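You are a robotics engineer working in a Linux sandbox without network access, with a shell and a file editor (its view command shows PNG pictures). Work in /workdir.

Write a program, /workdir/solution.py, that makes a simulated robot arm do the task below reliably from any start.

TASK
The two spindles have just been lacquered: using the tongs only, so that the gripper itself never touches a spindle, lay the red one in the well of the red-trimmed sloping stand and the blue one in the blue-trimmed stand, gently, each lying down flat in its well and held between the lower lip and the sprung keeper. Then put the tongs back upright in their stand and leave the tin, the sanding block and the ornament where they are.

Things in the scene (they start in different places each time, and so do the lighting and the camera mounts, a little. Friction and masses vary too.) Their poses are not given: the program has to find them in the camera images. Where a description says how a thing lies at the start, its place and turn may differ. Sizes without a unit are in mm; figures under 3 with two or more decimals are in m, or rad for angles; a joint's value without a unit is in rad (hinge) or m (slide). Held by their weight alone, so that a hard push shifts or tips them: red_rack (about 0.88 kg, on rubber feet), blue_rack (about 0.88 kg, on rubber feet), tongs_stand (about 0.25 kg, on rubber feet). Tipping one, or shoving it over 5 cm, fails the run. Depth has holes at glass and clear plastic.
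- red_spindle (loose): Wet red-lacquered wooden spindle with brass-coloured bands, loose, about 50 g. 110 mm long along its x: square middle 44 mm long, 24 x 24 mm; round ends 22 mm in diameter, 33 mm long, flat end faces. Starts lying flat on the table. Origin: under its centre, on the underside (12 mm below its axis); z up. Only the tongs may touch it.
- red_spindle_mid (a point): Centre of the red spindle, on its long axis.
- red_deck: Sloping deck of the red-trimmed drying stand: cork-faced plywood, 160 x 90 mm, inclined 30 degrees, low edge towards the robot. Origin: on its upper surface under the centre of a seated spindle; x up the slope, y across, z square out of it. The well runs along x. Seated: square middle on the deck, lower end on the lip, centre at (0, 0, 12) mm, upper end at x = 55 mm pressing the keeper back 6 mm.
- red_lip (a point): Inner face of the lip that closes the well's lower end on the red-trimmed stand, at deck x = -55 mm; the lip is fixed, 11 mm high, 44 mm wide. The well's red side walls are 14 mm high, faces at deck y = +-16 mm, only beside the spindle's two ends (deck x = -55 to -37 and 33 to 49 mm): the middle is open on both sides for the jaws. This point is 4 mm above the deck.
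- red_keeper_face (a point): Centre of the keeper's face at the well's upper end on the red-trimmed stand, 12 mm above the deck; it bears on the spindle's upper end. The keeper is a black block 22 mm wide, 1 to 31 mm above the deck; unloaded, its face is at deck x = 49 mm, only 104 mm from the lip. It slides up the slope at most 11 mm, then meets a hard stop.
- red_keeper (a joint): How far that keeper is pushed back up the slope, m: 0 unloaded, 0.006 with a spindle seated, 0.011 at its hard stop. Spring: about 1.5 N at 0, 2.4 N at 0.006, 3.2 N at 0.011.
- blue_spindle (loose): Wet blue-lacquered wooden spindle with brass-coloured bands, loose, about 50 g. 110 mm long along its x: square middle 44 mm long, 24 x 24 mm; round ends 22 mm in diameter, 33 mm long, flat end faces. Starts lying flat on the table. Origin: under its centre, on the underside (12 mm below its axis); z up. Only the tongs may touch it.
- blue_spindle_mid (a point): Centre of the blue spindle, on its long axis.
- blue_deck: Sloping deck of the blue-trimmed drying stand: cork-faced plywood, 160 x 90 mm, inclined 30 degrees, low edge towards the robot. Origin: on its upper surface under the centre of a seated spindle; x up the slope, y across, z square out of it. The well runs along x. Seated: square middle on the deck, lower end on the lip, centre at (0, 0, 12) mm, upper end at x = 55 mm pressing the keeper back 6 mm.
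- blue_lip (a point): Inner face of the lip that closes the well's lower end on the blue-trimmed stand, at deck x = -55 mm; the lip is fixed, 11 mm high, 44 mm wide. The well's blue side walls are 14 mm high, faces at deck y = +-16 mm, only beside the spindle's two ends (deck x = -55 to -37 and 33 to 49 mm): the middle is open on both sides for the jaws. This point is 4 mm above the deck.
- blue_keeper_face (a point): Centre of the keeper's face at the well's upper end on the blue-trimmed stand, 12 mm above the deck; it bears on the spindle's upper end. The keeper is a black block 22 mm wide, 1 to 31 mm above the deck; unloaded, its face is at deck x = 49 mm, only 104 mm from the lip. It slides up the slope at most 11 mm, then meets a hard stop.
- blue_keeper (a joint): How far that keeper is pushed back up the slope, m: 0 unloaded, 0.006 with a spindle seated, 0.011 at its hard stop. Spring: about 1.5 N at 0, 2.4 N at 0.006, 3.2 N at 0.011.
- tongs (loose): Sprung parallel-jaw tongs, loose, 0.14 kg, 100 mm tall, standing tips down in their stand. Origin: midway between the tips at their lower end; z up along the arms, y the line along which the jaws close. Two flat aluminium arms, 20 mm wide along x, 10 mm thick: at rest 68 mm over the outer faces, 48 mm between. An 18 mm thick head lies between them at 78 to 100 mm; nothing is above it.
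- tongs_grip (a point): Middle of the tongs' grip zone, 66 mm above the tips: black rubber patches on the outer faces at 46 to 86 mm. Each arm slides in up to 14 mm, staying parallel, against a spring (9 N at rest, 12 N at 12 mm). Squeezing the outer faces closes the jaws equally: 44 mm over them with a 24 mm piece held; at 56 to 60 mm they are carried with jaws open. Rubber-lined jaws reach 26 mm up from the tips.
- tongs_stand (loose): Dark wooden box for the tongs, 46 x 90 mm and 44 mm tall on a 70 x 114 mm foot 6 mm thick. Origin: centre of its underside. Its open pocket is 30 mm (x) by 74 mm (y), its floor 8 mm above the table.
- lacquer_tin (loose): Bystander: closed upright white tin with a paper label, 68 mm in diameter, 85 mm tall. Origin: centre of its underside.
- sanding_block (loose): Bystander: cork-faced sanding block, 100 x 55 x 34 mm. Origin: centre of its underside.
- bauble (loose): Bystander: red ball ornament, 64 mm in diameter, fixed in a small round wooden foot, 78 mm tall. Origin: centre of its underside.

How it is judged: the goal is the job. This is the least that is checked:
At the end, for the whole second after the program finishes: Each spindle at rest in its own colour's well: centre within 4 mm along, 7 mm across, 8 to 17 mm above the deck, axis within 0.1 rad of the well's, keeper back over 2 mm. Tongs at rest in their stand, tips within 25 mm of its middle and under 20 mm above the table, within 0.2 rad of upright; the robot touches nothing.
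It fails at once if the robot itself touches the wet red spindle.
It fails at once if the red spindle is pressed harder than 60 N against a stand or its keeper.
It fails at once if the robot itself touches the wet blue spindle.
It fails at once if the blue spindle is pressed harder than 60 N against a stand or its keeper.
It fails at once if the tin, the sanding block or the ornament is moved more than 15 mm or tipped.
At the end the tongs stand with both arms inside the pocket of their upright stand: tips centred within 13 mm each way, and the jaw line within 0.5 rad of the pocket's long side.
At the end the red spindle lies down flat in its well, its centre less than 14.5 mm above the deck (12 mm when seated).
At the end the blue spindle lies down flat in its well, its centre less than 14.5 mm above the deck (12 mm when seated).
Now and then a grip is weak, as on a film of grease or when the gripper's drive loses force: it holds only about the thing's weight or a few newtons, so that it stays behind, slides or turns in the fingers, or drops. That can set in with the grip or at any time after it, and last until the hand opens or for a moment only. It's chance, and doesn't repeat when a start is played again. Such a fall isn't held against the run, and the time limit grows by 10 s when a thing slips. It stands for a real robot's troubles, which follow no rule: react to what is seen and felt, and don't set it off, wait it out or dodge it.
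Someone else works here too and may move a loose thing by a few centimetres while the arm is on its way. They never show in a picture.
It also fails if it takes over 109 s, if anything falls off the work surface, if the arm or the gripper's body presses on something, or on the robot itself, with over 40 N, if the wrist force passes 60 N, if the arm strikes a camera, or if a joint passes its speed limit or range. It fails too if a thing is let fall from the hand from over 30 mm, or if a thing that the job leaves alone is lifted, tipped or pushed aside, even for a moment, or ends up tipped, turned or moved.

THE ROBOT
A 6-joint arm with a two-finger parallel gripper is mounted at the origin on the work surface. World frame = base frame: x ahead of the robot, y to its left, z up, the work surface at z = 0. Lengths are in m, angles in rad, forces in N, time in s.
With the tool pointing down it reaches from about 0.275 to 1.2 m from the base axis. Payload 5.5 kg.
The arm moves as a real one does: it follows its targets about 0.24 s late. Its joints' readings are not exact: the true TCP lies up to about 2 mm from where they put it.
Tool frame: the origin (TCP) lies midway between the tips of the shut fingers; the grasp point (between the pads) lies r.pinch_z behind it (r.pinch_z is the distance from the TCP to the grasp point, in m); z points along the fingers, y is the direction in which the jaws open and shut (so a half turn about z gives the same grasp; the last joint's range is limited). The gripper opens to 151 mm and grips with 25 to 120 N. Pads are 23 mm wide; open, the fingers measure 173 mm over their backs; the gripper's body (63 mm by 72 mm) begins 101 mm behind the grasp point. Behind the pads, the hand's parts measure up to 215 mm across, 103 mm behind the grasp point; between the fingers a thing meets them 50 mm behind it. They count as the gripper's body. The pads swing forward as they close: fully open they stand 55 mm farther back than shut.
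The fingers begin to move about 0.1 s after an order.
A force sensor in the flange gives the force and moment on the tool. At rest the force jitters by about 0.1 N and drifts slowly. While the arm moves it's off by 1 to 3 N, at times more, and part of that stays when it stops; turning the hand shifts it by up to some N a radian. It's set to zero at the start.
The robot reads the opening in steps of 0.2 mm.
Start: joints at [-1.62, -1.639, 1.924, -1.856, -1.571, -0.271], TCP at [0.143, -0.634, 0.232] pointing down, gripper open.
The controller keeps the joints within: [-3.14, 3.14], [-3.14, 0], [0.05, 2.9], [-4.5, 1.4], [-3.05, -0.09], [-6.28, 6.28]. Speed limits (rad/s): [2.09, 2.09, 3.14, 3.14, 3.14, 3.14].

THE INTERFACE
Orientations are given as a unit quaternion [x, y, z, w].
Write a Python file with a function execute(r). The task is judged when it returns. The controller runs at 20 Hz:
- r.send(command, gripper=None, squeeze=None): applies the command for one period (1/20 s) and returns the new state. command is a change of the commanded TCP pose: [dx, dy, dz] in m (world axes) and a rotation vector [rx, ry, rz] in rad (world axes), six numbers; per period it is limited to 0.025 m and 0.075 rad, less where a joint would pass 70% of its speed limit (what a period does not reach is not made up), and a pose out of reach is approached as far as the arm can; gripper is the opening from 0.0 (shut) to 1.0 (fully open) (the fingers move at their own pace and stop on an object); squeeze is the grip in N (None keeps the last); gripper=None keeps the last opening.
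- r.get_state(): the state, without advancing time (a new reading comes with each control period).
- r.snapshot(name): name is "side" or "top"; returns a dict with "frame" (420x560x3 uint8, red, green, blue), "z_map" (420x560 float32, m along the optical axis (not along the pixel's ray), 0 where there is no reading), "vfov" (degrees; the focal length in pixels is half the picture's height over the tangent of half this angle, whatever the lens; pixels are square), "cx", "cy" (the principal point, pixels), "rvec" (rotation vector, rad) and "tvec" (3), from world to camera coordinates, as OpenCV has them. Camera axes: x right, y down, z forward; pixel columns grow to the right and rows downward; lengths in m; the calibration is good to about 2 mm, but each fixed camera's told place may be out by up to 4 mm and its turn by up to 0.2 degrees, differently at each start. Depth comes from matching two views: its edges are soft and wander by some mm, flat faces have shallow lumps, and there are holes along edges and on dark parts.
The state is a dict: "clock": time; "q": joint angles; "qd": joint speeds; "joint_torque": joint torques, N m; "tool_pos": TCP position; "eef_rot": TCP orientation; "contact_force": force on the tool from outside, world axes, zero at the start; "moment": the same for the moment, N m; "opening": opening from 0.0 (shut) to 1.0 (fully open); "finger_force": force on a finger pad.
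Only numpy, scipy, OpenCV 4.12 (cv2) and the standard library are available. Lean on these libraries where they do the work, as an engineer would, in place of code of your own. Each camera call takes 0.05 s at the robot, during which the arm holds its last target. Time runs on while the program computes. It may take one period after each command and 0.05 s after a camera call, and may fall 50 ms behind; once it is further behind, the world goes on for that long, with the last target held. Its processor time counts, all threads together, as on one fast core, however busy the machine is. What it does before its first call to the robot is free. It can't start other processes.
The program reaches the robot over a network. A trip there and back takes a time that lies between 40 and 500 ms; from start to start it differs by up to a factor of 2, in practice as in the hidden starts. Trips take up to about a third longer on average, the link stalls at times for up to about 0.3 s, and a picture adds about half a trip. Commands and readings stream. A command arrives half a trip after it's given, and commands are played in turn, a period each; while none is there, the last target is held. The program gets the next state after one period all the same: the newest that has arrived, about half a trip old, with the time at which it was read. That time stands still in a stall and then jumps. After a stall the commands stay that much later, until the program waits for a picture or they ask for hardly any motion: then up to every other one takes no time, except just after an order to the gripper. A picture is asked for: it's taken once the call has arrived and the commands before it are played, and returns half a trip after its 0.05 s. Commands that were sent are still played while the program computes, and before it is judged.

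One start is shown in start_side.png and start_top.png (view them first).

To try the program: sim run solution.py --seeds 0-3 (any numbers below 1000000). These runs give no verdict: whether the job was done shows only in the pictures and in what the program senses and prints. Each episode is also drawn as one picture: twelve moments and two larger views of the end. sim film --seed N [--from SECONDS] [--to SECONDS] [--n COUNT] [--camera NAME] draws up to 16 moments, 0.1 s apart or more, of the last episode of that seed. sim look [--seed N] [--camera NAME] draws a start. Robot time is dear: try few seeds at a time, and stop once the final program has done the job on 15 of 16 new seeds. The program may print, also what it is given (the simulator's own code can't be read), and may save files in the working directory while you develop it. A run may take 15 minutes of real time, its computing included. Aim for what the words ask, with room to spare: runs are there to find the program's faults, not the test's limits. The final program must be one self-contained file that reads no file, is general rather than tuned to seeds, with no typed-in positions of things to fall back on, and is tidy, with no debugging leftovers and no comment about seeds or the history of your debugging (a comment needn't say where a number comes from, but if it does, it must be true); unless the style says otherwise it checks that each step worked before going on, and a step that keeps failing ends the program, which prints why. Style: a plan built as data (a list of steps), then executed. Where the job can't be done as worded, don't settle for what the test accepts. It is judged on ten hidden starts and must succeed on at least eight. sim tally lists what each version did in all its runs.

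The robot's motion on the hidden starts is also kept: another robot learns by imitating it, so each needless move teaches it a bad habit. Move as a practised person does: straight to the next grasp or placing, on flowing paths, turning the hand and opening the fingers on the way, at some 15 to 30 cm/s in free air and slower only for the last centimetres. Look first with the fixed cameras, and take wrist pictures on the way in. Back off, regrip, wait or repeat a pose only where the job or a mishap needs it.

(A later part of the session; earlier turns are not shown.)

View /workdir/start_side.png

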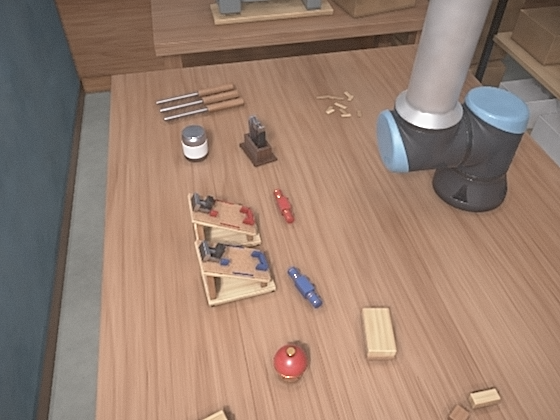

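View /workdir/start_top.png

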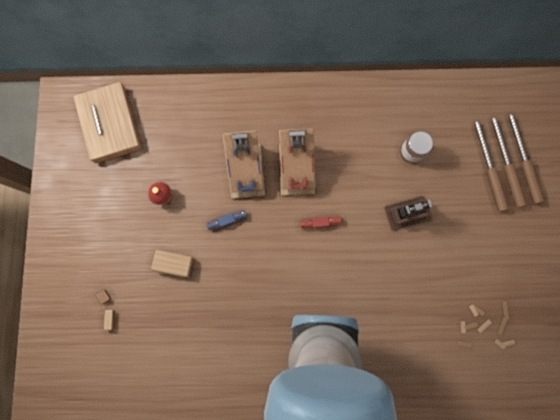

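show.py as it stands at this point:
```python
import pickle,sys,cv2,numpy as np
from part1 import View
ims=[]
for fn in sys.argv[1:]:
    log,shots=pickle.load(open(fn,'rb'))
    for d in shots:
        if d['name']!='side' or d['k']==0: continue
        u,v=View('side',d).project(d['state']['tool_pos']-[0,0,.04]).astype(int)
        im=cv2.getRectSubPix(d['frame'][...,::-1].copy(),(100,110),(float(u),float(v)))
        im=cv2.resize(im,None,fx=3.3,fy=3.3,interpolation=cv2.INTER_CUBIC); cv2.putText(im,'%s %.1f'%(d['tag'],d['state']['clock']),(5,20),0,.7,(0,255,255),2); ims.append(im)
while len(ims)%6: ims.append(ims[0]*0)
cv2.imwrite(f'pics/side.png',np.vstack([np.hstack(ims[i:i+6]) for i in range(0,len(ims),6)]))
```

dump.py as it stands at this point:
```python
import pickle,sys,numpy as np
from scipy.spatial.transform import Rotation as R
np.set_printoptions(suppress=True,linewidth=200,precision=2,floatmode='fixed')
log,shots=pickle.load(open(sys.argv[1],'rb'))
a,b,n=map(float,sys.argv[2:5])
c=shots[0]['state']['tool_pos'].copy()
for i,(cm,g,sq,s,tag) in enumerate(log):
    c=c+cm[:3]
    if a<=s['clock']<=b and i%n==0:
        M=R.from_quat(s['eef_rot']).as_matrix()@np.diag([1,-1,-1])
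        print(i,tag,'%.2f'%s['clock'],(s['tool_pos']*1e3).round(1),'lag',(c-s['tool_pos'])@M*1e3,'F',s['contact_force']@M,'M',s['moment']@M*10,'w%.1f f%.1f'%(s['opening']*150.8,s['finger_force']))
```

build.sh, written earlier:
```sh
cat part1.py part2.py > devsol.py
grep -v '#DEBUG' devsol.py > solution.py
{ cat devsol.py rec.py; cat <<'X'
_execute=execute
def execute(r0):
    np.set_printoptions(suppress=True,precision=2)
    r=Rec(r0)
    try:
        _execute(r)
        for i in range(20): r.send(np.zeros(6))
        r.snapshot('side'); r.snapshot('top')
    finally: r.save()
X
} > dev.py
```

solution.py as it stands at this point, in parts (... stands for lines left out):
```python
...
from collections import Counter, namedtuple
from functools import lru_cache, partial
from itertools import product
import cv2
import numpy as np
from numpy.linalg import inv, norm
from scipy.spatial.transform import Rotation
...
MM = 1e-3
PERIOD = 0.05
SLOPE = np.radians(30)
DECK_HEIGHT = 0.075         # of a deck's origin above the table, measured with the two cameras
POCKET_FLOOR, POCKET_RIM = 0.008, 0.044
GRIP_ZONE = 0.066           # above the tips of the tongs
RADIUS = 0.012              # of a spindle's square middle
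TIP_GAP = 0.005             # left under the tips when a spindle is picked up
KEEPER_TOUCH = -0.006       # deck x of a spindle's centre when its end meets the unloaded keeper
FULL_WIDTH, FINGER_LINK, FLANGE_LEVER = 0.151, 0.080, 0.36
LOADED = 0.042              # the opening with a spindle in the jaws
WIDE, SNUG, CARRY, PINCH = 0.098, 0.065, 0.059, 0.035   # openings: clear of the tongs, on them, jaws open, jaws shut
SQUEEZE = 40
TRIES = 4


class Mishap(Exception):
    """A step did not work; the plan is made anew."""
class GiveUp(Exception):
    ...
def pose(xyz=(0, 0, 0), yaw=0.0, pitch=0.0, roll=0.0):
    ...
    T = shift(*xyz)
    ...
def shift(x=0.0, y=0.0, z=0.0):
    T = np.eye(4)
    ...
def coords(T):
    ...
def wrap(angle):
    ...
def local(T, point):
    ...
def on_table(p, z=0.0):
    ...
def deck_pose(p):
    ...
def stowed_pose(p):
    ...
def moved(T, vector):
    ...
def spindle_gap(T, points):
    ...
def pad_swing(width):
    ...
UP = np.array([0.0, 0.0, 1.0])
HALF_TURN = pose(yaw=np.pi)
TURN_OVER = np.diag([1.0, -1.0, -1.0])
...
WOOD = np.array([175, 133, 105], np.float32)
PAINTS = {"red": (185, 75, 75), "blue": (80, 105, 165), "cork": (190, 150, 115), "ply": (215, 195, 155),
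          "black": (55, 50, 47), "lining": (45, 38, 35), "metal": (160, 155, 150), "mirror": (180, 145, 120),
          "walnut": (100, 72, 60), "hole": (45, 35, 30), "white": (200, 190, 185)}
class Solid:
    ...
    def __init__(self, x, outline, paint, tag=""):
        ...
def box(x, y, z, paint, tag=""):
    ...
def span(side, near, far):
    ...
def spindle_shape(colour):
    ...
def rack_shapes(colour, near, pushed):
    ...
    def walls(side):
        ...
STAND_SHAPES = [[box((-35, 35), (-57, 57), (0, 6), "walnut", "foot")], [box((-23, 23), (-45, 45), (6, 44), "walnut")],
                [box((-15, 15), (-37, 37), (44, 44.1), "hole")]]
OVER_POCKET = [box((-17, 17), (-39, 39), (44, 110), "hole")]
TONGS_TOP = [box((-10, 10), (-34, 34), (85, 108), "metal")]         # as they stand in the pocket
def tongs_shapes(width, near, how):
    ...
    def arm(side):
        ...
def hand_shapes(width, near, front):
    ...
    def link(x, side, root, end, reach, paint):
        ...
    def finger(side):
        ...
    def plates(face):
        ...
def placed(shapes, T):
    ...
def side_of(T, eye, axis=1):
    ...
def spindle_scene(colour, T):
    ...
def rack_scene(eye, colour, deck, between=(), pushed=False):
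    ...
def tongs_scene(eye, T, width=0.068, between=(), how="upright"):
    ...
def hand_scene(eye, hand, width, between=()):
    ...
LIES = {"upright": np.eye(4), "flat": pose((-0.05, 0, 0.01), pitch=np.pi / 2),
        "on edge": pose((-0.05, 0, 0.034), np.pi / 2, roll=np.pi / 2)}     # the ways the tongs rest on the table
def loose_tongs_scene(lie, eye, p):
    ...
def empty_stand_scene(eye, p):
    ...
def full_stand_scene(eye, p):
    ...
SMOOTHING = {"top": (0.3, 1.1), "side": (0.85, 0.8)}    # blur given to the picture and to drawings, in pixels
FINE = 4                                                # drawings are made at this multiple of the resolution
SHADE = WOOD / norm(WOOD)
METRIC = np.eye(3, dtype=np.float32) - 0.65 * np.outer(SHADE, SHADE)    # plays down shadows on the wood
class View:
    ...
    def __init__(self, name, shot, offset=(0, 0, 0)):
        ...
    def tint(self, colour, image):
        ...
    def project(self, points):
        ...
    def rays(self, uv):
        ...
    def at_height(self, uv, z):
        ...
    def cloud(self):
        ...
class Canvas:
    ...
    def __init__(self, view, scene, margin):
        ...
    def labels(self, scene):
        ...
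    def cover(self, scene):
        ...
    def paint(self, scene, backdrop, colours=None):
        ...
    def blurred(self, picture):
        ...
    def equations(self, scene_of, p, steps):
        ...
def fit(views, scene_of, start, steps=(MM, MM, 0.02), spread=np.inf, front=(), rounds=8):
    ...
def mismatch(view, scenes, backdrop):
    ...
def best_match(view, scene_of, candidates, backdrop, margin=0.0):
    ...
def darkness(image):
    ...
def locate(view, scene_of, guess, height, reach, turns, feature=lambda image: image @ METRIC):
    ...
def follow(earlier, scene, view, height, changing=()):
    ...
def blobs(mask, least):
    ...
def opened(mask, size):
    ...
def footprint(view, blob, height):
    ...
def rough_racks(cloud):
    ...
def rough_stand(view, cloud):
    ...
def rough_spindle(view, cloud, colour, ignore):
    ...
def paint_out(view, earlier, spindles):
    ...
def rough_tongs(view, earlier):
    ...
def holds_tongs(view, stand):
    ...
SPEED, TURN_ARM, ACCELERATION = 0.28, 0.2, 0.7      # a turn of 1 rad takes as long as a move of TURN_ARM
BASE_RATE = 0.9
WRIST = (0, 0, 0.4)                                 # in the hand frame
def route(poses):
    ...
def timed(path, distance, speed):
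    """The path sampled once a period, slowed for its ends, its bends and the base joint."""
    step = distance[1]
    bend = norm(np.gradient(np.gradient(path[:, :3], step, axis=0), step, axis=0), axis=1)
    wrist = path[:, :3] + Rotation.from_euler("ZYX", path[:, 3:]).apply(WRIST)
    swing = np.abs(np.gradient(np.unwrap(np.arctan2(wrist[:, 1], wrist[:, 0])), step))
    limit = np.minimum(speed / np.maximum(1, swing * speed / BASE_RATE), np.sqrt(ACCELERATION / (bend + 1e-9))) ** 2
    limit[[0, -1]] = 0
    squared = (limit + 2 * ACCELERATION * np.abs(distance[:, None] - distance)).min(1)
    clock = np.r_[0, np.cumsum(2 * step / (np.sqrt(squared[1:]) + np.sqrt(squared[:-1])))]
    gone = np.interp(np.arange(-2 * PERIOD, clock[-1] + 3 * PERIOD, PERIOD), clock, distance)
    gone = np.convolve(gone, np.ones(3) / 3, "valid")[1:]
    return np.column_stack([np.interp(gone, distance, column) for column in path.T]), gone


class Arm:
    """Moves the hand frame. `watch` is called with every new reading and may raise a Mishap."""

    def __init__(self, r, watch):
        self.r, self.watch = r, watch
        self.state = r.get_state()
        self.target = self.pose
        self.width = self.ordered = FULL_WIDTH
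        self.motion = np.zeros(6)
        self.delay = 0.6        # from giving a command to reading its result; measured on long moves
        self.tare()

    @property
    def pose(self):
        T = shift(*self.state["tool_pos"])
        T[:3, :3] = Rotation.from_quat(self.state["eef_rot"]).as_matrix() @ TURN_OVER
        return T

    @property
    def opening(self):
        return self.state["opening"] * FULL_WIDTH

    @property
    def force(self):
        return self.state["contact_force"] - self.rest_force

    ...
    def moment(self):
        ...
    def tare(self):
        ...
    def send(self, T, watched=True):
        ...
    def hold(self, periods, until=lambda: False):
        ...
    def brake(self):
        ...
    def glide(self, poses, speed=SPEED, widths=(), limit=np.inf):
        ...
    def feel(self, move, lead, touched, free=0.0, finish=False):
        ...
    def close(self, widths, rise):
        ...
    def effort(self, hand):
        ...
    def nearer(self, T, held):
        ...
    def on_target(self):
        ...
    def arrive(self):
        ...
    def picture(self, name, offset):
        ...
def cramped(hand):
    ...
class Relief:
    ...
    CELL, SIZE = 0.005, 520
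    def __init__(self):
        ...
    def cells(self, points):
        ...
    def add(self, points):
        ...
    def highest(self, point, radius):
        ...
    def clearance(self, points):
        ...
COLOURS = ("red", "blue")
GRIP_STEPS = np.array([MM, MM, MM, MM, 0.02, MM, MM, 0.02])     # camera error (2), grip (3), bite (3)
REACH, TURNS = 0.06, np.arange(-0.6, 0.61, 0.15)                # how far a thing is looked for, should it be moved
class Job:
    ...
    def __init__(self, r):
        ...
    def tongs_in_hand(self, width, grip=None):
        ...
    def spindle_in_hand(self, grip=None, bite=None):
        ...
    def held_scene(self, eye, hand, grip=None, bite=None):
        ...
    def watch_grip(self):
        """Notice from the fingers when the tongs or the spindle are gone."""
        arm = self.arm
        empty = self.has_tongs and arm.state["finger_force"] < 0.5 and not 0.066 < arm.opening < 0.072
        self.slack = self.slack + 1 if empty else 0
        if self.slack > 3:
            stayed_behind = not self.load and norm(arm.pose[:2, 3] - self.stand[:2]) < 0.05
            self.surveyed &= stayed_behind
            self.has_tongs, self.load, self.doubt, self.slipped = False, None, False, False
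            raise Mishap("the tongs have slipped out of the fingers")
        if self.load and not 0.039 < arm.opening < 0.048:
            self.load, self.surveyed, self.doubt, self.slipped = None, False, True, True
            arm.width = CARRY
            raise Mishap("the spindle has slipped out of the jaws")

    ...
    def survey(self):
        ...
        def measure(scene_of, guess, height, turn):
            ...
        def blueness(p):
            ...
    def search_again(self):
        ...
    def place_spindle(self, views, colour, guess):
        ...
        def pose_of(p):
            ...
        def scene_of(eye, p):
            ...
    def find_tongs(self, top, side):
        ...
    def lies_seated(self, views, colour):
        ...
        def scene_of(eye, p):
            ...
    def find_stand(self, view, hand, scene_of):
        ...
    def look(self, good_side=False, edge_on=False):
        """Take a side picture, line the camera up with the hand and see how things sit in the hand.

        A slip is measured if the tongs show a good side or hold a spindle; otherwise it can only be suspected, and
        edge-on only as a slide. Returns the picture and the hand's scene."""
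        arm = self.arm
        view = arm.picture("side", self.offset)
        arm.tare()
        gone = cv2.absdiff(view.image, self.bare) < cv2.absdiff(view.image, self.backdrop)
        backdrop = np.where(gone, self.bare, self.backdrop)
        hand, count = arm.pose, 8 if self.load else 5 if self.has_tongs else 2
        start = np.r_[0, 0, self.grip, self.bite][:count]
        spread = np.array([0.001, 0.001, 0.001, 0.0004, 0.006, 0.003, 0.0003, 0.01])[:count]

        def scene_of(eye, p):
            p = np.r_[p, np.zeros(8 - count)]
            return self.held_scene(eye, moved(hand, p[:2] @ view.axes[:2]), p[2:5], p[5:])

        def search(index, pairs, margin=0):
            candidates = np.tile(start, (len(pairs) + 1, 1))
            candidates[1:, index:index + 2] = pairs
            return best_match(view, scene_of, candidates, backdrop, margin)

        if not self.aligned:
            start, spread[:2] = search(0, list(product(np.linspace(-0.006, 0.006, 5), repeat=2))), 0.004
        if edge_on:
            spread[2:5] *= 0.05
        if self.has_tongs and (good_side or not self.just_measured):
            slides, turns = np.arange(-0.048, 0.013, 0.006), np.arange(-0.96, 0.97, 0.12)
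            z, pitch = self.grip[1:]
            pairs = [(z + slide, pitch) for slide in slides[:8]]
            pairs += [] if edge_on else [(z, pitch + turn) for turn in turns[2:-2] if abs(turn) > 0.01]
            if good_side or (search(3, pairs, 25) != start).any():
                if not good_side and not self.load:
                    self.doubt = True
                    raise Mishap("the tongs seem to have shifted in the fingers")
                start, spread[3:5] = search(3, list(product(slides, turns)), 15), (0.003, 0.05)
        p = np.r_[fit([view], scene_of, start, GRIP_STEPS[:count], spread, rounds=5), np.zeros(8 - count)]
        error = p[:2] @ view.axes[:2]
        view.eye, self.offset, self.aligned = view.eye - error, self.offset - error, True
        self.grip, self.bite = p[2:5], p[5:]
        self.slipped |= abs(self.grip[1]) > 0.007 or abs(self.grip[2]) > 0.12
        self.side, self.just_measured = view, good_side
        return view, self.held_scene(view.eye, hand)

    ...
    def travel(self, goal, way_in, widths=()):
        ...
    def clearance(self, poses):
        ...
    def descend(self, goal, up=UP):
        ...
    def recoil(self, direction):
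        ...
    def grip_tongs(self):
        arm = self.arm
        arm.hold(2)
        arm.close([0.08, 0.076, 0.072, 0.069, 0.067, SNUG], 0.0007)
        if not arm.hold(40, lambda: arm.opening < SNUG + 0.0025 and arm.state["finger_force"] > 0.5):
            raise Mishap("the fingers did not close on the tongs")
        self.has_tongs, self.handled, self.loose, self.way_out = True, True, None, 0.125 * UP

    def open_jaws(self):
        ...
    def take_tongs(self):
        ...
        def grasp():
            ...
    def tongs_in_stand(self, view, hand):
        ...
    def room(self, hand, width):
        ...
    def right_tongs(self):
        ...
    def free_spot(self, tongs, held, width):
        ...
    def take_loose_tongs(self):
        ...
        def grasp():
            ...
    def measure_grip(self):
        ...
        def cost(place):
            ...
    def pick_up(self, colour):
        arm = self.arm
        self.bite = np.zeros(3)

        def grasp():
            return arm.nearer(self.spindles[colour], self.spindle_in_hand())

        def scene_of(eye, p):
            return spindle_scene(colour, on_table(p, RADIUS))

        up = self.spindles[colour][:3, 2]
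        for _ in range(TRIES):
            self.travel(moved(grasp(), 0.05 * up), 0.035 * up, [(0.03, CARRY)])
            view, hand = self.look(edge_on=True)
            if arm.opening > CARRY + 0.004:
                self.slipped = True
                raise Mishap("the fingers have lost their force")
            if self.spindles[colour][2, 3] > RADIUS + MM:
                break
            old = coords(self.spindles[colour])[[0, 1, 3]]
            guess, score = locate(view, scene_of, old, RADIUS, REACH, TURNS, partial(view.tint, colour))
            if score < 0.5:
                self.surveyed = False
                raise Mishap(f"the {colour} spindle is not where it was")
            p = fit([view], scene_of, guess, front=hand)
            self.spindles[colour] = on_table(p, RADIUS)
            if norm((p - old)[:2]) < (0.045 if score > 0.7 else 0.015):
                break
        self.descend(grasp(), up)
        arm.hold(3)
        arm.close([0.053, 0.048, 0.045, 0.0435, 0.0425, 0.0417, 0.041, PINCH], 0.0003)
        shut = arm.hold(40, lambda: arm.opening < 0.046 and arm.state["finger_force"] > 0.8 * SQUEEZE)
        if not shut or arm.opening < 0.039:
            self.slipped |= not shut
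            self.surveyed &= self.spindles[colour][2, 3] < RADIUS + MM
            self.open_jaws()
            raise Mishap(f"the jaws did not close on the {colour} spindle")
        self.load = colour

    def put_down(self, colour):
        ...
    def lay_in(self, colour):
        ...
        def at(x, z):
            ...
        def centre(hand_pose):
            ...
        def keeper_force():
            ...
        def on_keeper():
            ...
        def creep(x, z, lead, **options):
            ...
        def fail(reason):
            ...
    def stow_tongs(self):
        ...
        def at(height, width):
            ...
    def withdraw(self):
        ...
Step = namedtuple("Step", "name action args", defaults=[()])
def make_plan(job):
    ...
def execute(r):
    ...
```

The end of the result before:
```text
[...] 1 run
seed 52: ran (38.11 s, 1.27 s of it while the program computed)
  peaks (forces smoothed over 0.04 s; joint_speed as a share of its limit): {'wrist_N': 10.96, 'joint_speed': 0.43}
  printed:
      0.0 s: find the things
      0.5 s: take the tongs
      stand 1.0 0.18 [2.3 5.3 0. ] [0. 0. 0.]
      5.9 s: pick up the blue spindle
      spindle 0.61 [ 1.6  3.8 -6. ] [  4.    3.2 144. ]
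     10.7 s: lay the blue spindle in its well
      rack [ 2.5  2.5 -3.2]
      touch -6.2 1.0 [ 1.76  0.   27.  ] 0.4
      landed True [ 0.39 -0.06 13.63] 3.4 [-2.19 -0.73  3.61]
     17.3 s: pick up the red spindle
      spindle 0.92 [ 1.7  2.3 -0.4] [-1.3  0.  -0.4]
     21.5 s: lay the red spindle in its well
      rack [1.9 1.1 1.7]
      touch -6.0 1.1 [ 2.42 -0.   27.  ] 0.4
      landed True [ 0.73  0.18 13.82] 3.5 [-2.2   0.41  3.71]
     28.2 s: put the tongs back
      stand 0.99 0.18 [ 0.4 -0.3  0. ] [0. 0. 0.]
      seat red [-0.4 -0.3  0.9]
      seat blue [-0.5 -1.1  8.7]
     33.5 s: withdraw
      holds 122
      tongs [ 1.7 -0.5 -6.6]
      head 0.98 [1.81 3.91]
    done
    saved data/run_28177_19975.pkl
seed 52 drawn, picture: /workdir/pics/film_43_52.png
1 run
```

```bash
cd /workdir && grep -A12 '24.2 s' o1.txt; python3 show.py data/run_28125_17807.pkl; python3 dump.py data/run_28125_17807.pkl 32.5 40 4 | cut -c1-200; sim film --seed 16 --from 32.5 --to 39 --n 8
```

View /workdir/pics/side.png

```text
     24.2 s: take the tongs
      look [-2.1  4.  -3.6] [-0.2  0.1  0.   0.   0.   0.   0.   0. ] 27.77
      stand 0.99 0.18 [ 0.4 -0.4  0. ] [0. 0. 0.]
      holds 151
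      tongs [ -0.5  -0.3 -20.5]
     29.4 s: pick up the blue spindle
      look [-1.5  4.2 -4. ] [ 0.5 -0.5  0.   0.  -0.   0.   0.   0. ] 32.48
      bite 0.04501362068965518 [-3.7 -2.8 36.8]
     33.8 s: lay the blue spindle in its well
      look [-1.1  3.5 -3.4] [   0.5    0.8    0.6   13.2 -980.6    1.5    0.    -1.7] 35.71
     35.7 s: the tongs have shifted in the fingers
     35.7 s: put the blue spindle down
    saved data/run_28125_17807.pkl
564 pick up the blue spindle 32.73 [525.70 134.30 104.40] lag [-0.16  0.07 -8.41] F [ 2.97 -4.86 -0.99] M [-2.28 -5.69  1.53] w59.2 f10.6
568 pick up the blue spindle 32.94 [526.10 134.40 102.30] lag [ -0.03  -0.00 -31.17] F [ 3.82 -4.87 -0.69] M [-2.30 -6.06  1.73] w59.2 f10.6
572 pick up the blue spindle 33.13 [527.70 135.20  89.60] lag [  0.17  -0.14 -34.15] F [ 2.52 -5.97 -0.59] M [-2.78 -5.42  1.63] w59.2 f10.6
576 pick up the blue spindle 33.34 [529.80 136.40  68.40] lag [ -0.04  -0.01 -13.67] F [ 3.16 -4.48 -1.88] M [-2.32 -5.61  1.53] w59.2 f10.6
580 pick up the blue spindle 33.54 [533.00 136.60  59.90] lag [ 1.81 -1.50 -4.86] F [ 0.05 -0.23 16.20] M [16.29  4.91  1.47] w59.2 f8.5
584 pick up the blue spindle 33.74 [533.20 137.20  57.30] lag [ 1.94 -1.06 -1.93] F [ 2.10 -5.49 34.12] M [-11.03   0.85   1.70] w47.3 f25.6
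588 lay the blue spindle in its well 33.92 [534.50 136.90  58.00] lag [ 2.96 -1.93  1.79] F [ 2.04 -3.91 35.19] M [-2.39 -2.19  1.45] w42.4 f21.6
592 lay the blue spindle in its well 34.14 [534.20 136.80  58.70] lag [ 2.59 -1.76 28.84] F [ 1.87 -3.92 25.46] M [-0.31 -0.99  1.41] w40.6 f35.2
596 lay the blue spindle in its well 34.34 [529.70 136.50  66.90] lag [-6.22  0.70 57.06] F [ 2.93 -5.81 -1.74] M [-2.47 -5.90  1.64] w39.7 f39.1
600 lay the blue spindle in its well 34.53 [528.70 135.30  95.20] lag [-19.91   1.55  46.80] F [ 2.55 -5.11 -2.52] M [-1.83 -5.72  1.70] w39.7 f39.1
604 lay the blue spindle in its well 34.73 [533.60 136.80 124.80] lag [-31.81   1.88  22.60] F [ 2.76 -4.14 -0.47] M [-1.51 -9.43  1.73] w39.7 f39.1
608 lay the blue spindle in its well 34.90 [543.30 140.20 140.30] lag [-39.57   2.53  -3.59] F [ 4.84 -6.08 -0.07] M [ -2.39 -15.22   1.78] w39.7 f39.1
612 lay the blue spindle in its well 35.14 [563.40 145.20 150.00] lag [-20.49  -0.29 -11.85] F [ 5.09 -5.82 -1.71] M [ -3.11 -18.89   2.01] w39.7 f39.1
616 lay the blue spindle in its well 35.34 [577.50 147.50 150.20] lag [-7.61 -0.20 -5.57] F [ 4.78 -5.03 -0.70] M [ -2.50 -19.43   1.91] w39.7 f39.1
620 put the blue spindle down 36.30 [586.60 148.80 148.80] lag [-0.60  0.03  0.73] F [ 4.77 -5.81 -1.04] M [ -2.40 -20.29   1.96] w39.7 f39.1
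624 put the blue spindle down 36.50 [586.60 148.80 148.90] lag [-5.18  0.02  8.55] F [ 4.90 -5.67 -1.40] M [ -2.43 -20.51   1.97] w39.7 f39.1
628 put the blue spindle down 36.71 [586.50 148.80 151.60] lag [-11.46   0.03  21.12] F [ 6.24 -5.86 -1.24] M [ -2.46 -20.73   2.05] w39.7 f39.1
632 put the blue spindle down 36.91 [587.70 148.70 161.60] lag [-6.21 -0.15 30.28] F [ 5.76 -5.13 -1.82] M [ -2.28 -16.20   1.93] w39.7 f39.1
636 put the blue spindle down 37.11 [587.40 148.50 176.90] lag [15.54 -0.16 27.07] F [ 3.80 -5.53 -2.05] M [-2.26 -9.08  2.01] w39.7 f39.1
640 put the blue spindle down 37.31 [579.30 147.60 191.20] lag [28.47 -2.09  4.87] F [ 3.60 -6.13 -1.38] M [-2.32 -2.61  2.22] w39.7 f39.1
644 put the blue spindle down 37.51 [563.80 145.80 196.40] lag [ 19.69  -4.07 -15.33] F [ 2.00 -5.39 -1.19] M [-2.44 -1.24  1.82] w39.7 f39.1
648 put the blue spindle down 37.69 [551.90 144.30 190.60] lag [ 12.01  -2.97 -23.25] F [ 2.73 -6.69  0.17] M [-2.36 -5.09  1.71] w39.7 f39.1
652 put the blue spindle down 37.91 [544.60 143.40 176.80] lag [  9.21  -0.93 -23.48] F [ 6.05 -4.71 -1.78] M [ -1.75 -14.51   1.72] w39.7 f39.1
656 put the blue spindle down 38.11 [542.90 143.20 169.70] lag [ 12.88  -0.43 -30.48] F [ 1.40 -5.11 -1.11] M [ -1.96 -13.15   1.50] w39.7 f39.1
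660 put the blue spindle down 38.31 [542.20 143.10 157.90] lag [ 18.59   0.02 -33.30] F [ 2.34 -5.25 -0.94] M [ -1.80 -18.66   1.45] w39.7 f39.1
664 put the blue spindle down 38.51 [541.50 143.20 142.60] lag [ 25.96   0.58 -34.94] F [ 2.63 -6.26 -1.18] M [ -1.69 -24.21   1.38] w39.7 f39.1
668 put the blue spindle down 38.70 [540.40 143.70 126.80] lag [ 29.22   1.76 -31.86] F [ 4.31 -6.59 -3.96] M [ -2.78 -31.49   1.46] w39.7 f39.1
672 put the blue spindle down 38.91 [538.10 136.20 123.70] lag [ 27.99  -3.16 -31.38] F [ 4.69 -5.98 -3.67] M [ -1.03 -33.37   1.46] w39.7 f39.1
picture: /workdir/pics/part_2_16.png
```

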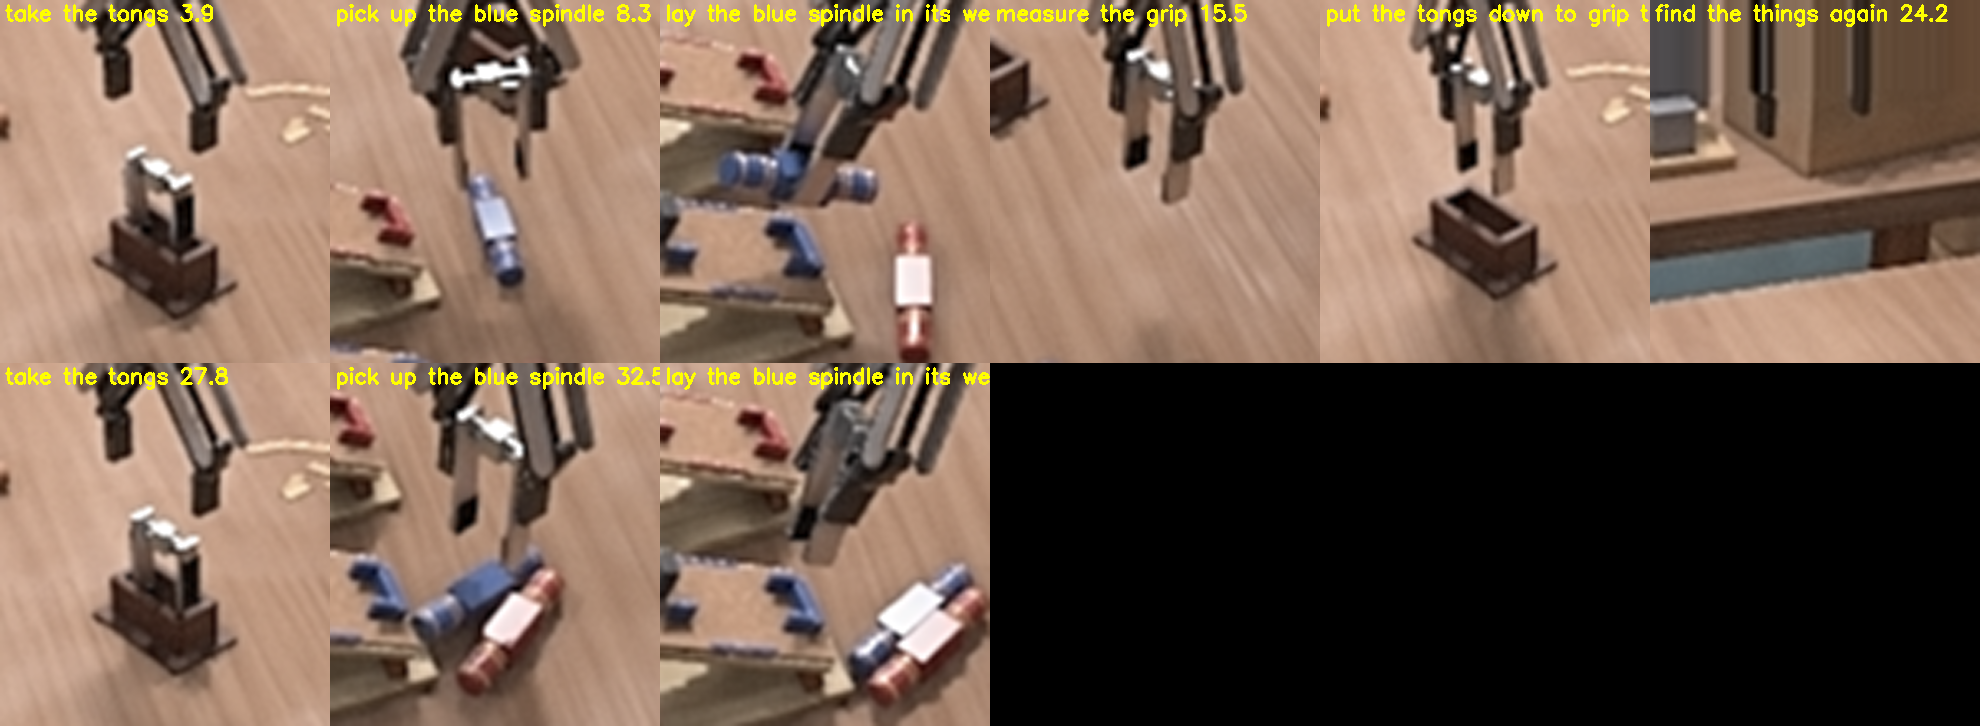

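```bash
cd /workdir && python3 - <<'E'
import pickle,glob,numpy as np
for fn in sorted(glob.glob('data/run_2*.pkl'))[-22:]:
    log,_=pickle.load(open(fn,'rb'))
    w=np.array([l[3]['opening']*151 for l in log]); f=np.array([l[3]['finger_force'] for l in log])
    m=(f>36)&(w<50)
    if m.any(): print(fn,dict(zip(*[x.tolist() for x in np.unique(w[m].round(1),return_counts=True)])))
E
```

```text
data/run_26129_16113.pkl {41.4: 309}
data/run_26298_20351.pkl {41.4: 231, 41.6: 1}
data/run_26299_20339.pkl {41.4: 287}
data/run_26312_20343.pkl {18.2: 114, 18.4: 34, 41.4: 269}
data/run_26407_25478.pkl {41.4: 258, 41.6: 1}
data/run_26408_25479.pkl {41.4: 254, 41.6: 2}
data/run_26410_25477.pkl {41.4: 252, 41.6: 1}
data/run_26411_25480.pkl {41.4: 270}
data/run_26521_30375.pkl {41.4: 62}
data/run_26524_30377.pkl {41.2: 223, 41.4: 1, 41.6: 3, 41.7: 6}
data/run_26540_30371.pkl {41.4: 265}
data/run_26545_30372.pkl {41.4: 404, 41.6: 2}
data/run_27416_4097.pkl {41.4: 165, 41.6: 11}
data/run_27424_4095.pkl {18.4: 189}
data/run_27768_12964.pkl {41.4: 245, 41.6: 1}
data/run_27769_12956.pkl {41.4: 280}
data/run_27771_12957.pkl {41.4: 273}
data/run_27783_12962.pkl {41.4: 245}
data/run_28125_17807.pkl {39.7: 79, 39.9: 1, 40.3: 1, 41.2: 45, 41.4: 6}
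data/run_28145_17809.pkl {18.2: 135, 18.4: 1, 41.4: 250}
data/run_28177_19975.pkl {41.4: 241}
```

```bash
cd /workdir && python3 - <<'E'
def edit(fn,pairs):
    s=open(fn).read()
    for a,b in pairs:
        assert s.count(a)==1,a
        s=s.replace(a,b)
    open(fn,'w').write(s)
edit('part1.py',[("LOADED = 0.042              # the opening with a spindle in the jaws\n","LOADED, EMPTY = 0.042, 0.0405     # the opening with a spindle in the jaws, and that below which there is none\n")])
edit('part3.py',[
("not 0.039 < arm.opening < 0.048","not EMPTY < arm.opening < 0.048"),
('''        shut = arm.hold(40, lambda: arm.opening < 0.046 and arm.state["finger_force"] > 0.8 * SQUEEZE)
''','''        shut = arm.hold(40, lambda: norm(arm.force) > 25 or arm.opening < 0.046 and arm.finger_force > 0.8 * SQUEEZE)
'''),
('''        if not shut or arm.opening < 0.039:
            self.slipped |= not shut
            self.surveyed &= self.spindles[colour][2, 3] < RADIUS + MM
            self.open_jaws()
''','''        pressing = norm(arm.force) > 25
        if pressing or not shut or arm.opening < EMPTY:
            self.recoil(up)
            self.slipped |= pressing or not shut
            self.surveyed = False
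            self.open_jaws()
'''),
("np.arange(-0.96, 0.97, 0.12)","np.arange(-0.72, 0.73, 0.12)"),
("for turn in turns[2:-2] if","for turn in turns if"),
])
s=open('part3.py').read().replace('arm.state["finger_force"]','arm.finger_force'); open('part3.py','w').write(s)
edit('part2.py',[('''    @property
    def force(self):''','''    @property
    def finger_force(self):
        return self.state["finger_force"]

    @property
    def force(self):''')])
E
sh build.sh; python3 -m pyflakes solution.py; awk 'length>120{print FILENAME":"FNR": "length}' solution.py; sed -n 20,40p solution.py; sed -n '/^class Job/,/def search_again/p' solution.py
```

```text

MM = 1e-3
PERIOD = 0.05
SLOPE = np.radians(30)
DECK_HEIGHT = 0.075         # of a deck's origin above the table, measured with the two cameras
POCKET_FLOOR, POCKET_RIM = 0.008, 0.044
GRIP_ZONE = 0.066           # above the tips of the tongs
RADIUS = 0.012              # of a spindle's square middle
TIP_GAP = 0.005             # left under the tips when a spindle is picked up
KEEPER_TOUCH = -0.006       # deck x of a spindle's centre when its end meets the unloaded keeper
FULL_WIDTH, FINGER_LINK, FLANGE_LEVER = 0.151, 0.080, 0.36
LOADED, EMPTY = 0.042, 0.0405     # the opening with a spindle in the jaws, and that below which there is none
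WIDE, SNUG, CARRY, PINCH = 0.098, 0.065, 0.059, 0.035   # openings: clear of the tongs, on them, jaws open, jaws shut
SQUEEZE = 40
TRIES = 4


class Mishap(Exception):
    """A step did not work; the plan is made anew."""


class Job:
    """What is known about the scene and the grip, and the steps that can be taken."""

    def __init__(self, r):
        self.arm, self.pinch_z = Arm(r, self.watch_grip), r.pinch_z
        self.lookout = self.arm.pose        # from here the arm hides nothing
        self.first_top = None
        self.backdrop = self.bare = None    # the first side picture, with and without the spindles
        self.relief = Relief()
        self.offset, self.aligned = np.zeros(3), False      # the side camera's error against the robot
        self.racks, self.spindles, self.stand = {}, {}, None
        self.stand_seen = None              # a side picture, and where the tongs stand is in it
        self.tongs_seen = None              # likewise, with the tongs in their pocket
        self.seated, self.checked = set(), set()
        self.loose = None                   # how and where the tongs rest on the table, if they do
        self.has_tongs, self.load = False, None
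        self.grip = np.zeros(3)             # the tongs in the fingers: x, z and pitch away from the ideal
        self.bite = np.zeros(3)             # the spindle in the jaws, likewise
        self.surveyed = False
        self.doubt = False                  # the grip must be measured from a good side
        self.slipped = False                # the tongs must be gripped anew
        self.handled = False                # the tongs may no longer stand in the middle of their pocket
        self.just_measured = False          # the last look showed the tongs from a good side
        self.side = None                    # the last side picture
        self.slack = 0                      # readings in a row with nothing between the fingers
        self.way_out = np.zeros(3)          # the straight move that frees the hand from where it is

    # ---- the grip

    def tongs_in_hand(self, width, grip=None):
        x, z, pitch = self.grip if grip is None else grip
        return pose((0, 0, self.pinch_z + pad_swing(width)), pitch=pitch) @ shift(x, 0, z - GRIP_ZONE)

    def spindle_in_hand(self, grip=None, bite=None):
        x, z, pitch = self.bite if bite is None else bite
        return self.tongs_in_hand(LOADED, grip) @ pose((x, 0, RADIUS - TIP_GAP + z), pitch=pitch)

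    def held_scene(self, eye, hand, grip=None, bite=None):
        width, tongs = self.arm.opening, []
        if self.has_tongs:
            load = spindle_scene(self.load, hand @ self.spindle_in_hand(grip, bite)) if self.load else []
            tongs = tongs_scene(eye, hand @ self.tongs_in_hand(width, grip), max(width, 0.044), load)
        return hand_scene(eye, hand, width, tongs)

    def watch_grip(self):
        """Notice from the fingers when the tongs or the spindle are gone."""
        arm = self.arm
        empty = self.has_tongs and arm.finger_force < 0.5 and not 0.066 < arm.opening < 0.072
        self.slack = self.slack + 1 if empty else 0
        if self.slack > 3:
            stayed_behind = not self.load and norm(arm.pose[:2, 3] - self.stand[:2]) < 0.05
            self.surveyed &= stayed_behind
            self.has_tongs, self.load, self.doubt, self.slipped = False, None, False, False
            raise Mishap("the tongs have slipped out of the fingers")
        if self.load and not EMPTY < arm.opening < 0.048:
            self.load, self.surveyed, self.doubt, self.slipped = None, False, True, True
            arm.width = CARRY
            raise Mishap("the spindle has slipped out of the jaws")

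    # ---- looking

    def survey(self):
        """Find everything with both cameras."""
        top, side = self.arm.picture("top", np.zeros(3)), self.arm.picture("side", self.offset)
        cloud = top.cloud()
        racks, stand = rough_racks(cloud), rough_stand(top, cloud)
        if len(racks) != 2 or stand is None:
            raise Mishap("the drying stands and the tongs are not all seen")

        differences = []

        def measure(scene_of, guess, height, turn):
            from_top = fit([top], scene_of, locate(top, scene_of, guess, height, 0.015, (0, -turn, turn))[0])
            differences.append(fit([side], scene_of, from_top) - from_top)
            return from_top + differences[-1] / 2

        def blueness(p):
            lip = [([box((-64, -37), (-22, 22), (0, 14), "blue")], deck_pose(p))]
            return side.tint("blue", Canvas(side, lip, 4).image).sum()

        for colour, guess in zip(COLOURS, sorted(racks, key=blueness)):
            self.racks[colour] = measure(lambda eye, p: rack_scene(eye, colour, deck_pose(p)), guess, DECK_HEIGHT, 0.08)
            guess = rough_spindle(top, cloud, colour, cloud[..., 2] > 0.04)
            if guess is None:
                raise Mishap(f"the {colour} spindle is not seen")
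            p = measure(lambda eye, p: spindle_scene(colour, on_table(p, RADIUS)), guess[[0, 1, 3]], RADIUS, 0.05)
            self.spindles[colour] = on_table(p, RADIUS)
        self.stand = measure(full_stand_scene, stand, POCKET_RIM, 0.15)
        self.stand_seen = self.tongs_seen = side, self.stand + np.median(differences, 0) * (0.5, 0.5, 0)
        self.first_top, self.backdrop = top, side.image
        self.bare = paint_out(side, side.image, self.spindles.values())
        points = cloud[(cloud[..., 2] > 0.028) & (cloud[..., 2] < 0.17) & (norm(cloud[..., :2], axis=2) > 0.35)]
        points[norm(points[:, :2] - self.stand[:2], axis=1) < 0.06, 2] = POCKET_RIM
        self.relief.add(points)
        self.surveyed = True

    def search_again(self):
```

```bash
cd /workdir && sed -i 's/^LOADED, EMPTY = 0.042, 0.0405     # the opening with a spindle in the jaws, and that below which there is none/LOADED, EMPTY = 0.042, 0.0405   # the opening with a spindle in the jaws, and that below which there is none/' part1.py && sh build.sh && sim run solution.py --seeds 100-103
```

```text
seed 100: ran (36.72 s, 1.33 s of it while the program computed)
  peaks (forces smoothed over 0.04 s; joint_speed as a share of its limit): {'wrist_N': 10.79, 'joint_speed': 0.5}
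  printed:
      0.0 s: find the things
      0.4 s: take the tongs
      5.8 s: pick up the blue spindle
     10.2 s: lay the blue spindle in its well
     16.6 s: pick up the red spindle
     21.3 s: lay the red spindle in its well
     27.9 s: put the tongs back
     33.7 s: withdraw
    done
seed 101: ran (39.8 s, 1.17 s of it while the program computed)
  peaks (forces smoothed over 0.04 s; joint_speed as a share of its limit): {'wrist_N': 14.92, 'joint_speed': 0.52}
  printed:
      0.0 s: find the things
      0.6 s: take the tongs
      6.1 s: pick up the red spindle
     10.8 s: lay the red spindle in its well
     18.3 s: pick up the blue spindle
     23.1 s: lay the blue spindle in its well
     30.6 s: put the tongs back
     36.7 s: withdraw
    done
seed 102: ran (39.16 s, 1.37 s of it while the program computed)
  peaks (forces smoothed over 0.04 s; joint_speed as a share of its limit): {'wrist_N': 10.78, 'joint_speed': 0.53}; upsets: ['red_spindle was moved 26 mm at 3.8 s']
  printed:
      0.0 s: find the things
      0.6 s: take the tongs
      6.0 s: pick up the red spindle
     10.7 s: lay the red spindle in its well
     18.9 s: pick up the blue spindle
     23.2 s: lay the blue spindle in its well
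     30.5 s: put the tongs back
     36.0 s: withdraw
    done
seed 103: ran (37.74 s, 1.43 s of it while the program computed)
  peaks (forces smoothed over 0.04 s; joint_speed as a share of its limit): {'wrist_N': 10.59, 'joint_speed': 0.5}; upsets: ['red_spindle was moved 18 mm at 7.8 s']
  printed:
      0.0 s: find the things
      0.5 s: take the tongs
      6.0 s: pick up the blue spindle
     10.6 s: lay the blue spindle in its well
     17.6 s: pick up the red spindle
     22.3 s: lay the red spindle in its well
     29.2 s: put the tongs back
     34.7 s: withdraw
    done
seed 100 drawn, picture: /workdir/pics/film_47_100.png
seed 101 drawn, picture: /workdir/pics/film_47_101.png
seed 102 drawn, picture: /workdir/pics/film_47_102.png
seed 103 drawn, picture: /workdir/pics/film_47_103.png
4 run
```

View /workdir/pics/film_47_100.png

```bash
cd /workdir && python3 -c "
import cv2; print(cv2.imread('pics/film_47_100.png').shape)"; sim run solution.py --seeds 104-107 | grep -v ' s: \(find the things$\|take the tongs$\|pick up\|lay the\|put the tongs back\|withdraw\)'
```

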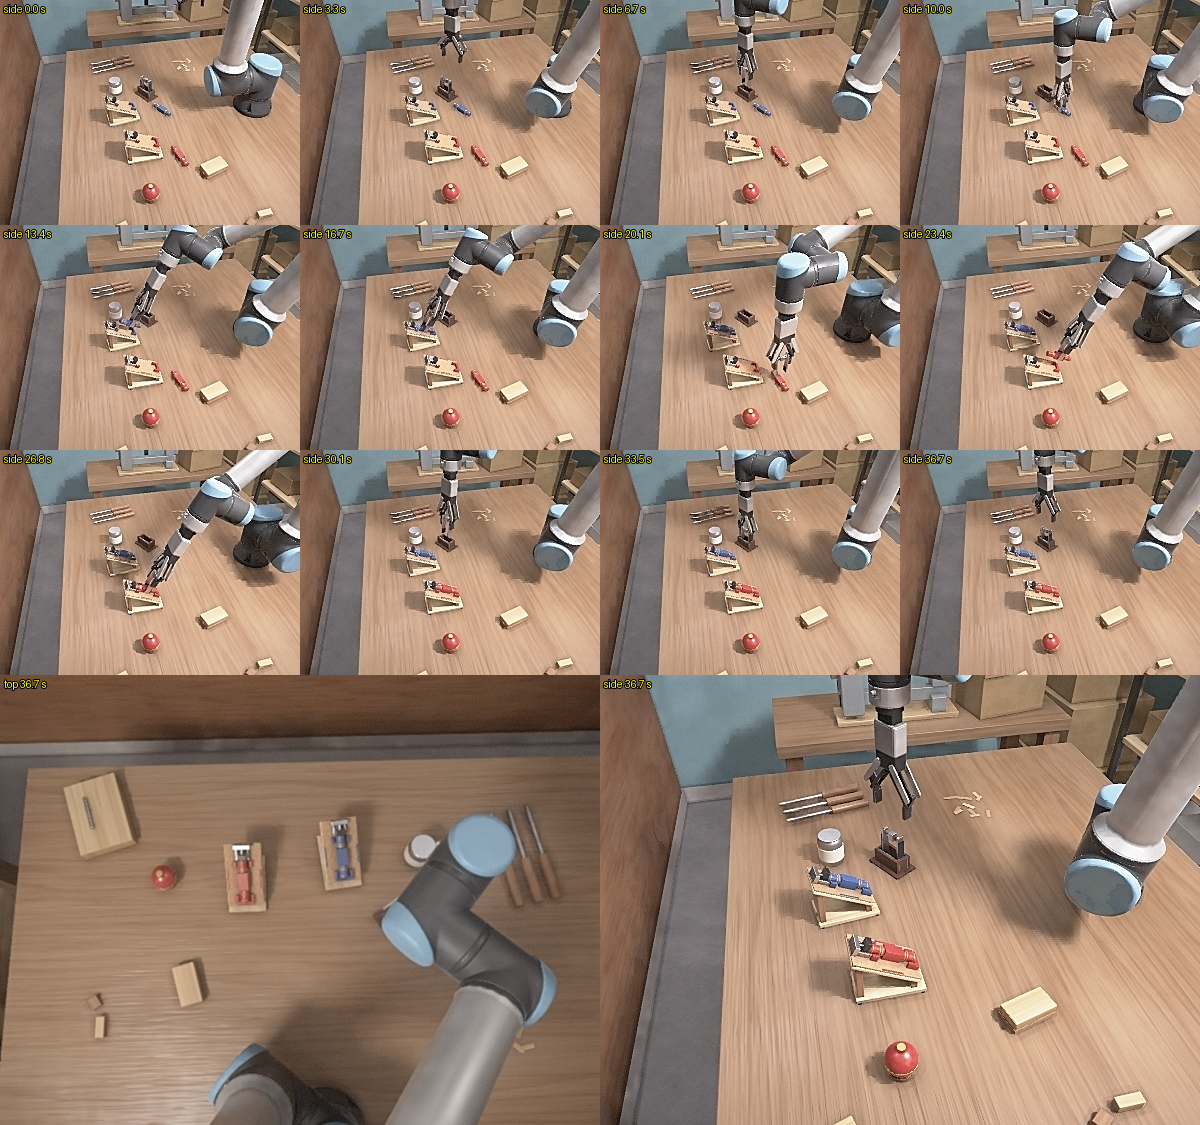

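```text
(1125, 1200, 3)
seed 104: ran (37.93 s, 1.47 s of it while the program computed)
  peaks (forces smoothed over 0.04 s; joint_speed as a share of its limit): {'wrist_N': 12.3, 'joint_speed': 0.48}
  printed:
    done
seed 105: ran (37.11 s, 1.43 s of it while the program computed)
  peaks (forces smoothed over 0.04 s; joint_speed as a share of its limit): {'wrist_N': 10.92, 'joint_speed': 0.58}; upsets: ['red_spindle was moved 29 mm at 5.3 s']
  printed:
    done
seed 106: ran (38.68 s, 1.28 s of it while the program computed)
  peaks (forces smoothed over 0.04 s; joint_speed as a share of its limit): {'wrist_N': 9.97, 'joint_speed': 0.5}
  printed:
    done
seed 107: ran (35.18 s, 1.2 s of it while the program computed)
  peaks (forces smoothed over 0.04 s; joint_speed as a share of its limit): {'wrist_N': 11.16, 'joint_speed': 0.44}
  printed:
    done
seed 104 drawn, picture: /workdir/pics/film_51_104.png
seed 105 drawn, picture: /workdir/pics/film_51_105.png
seed 106 drawn, picture: /workdir/pics/film_51_106.png
seed 107 drawn, picture: /workdir/pics/film_51_107.png
4 run
```

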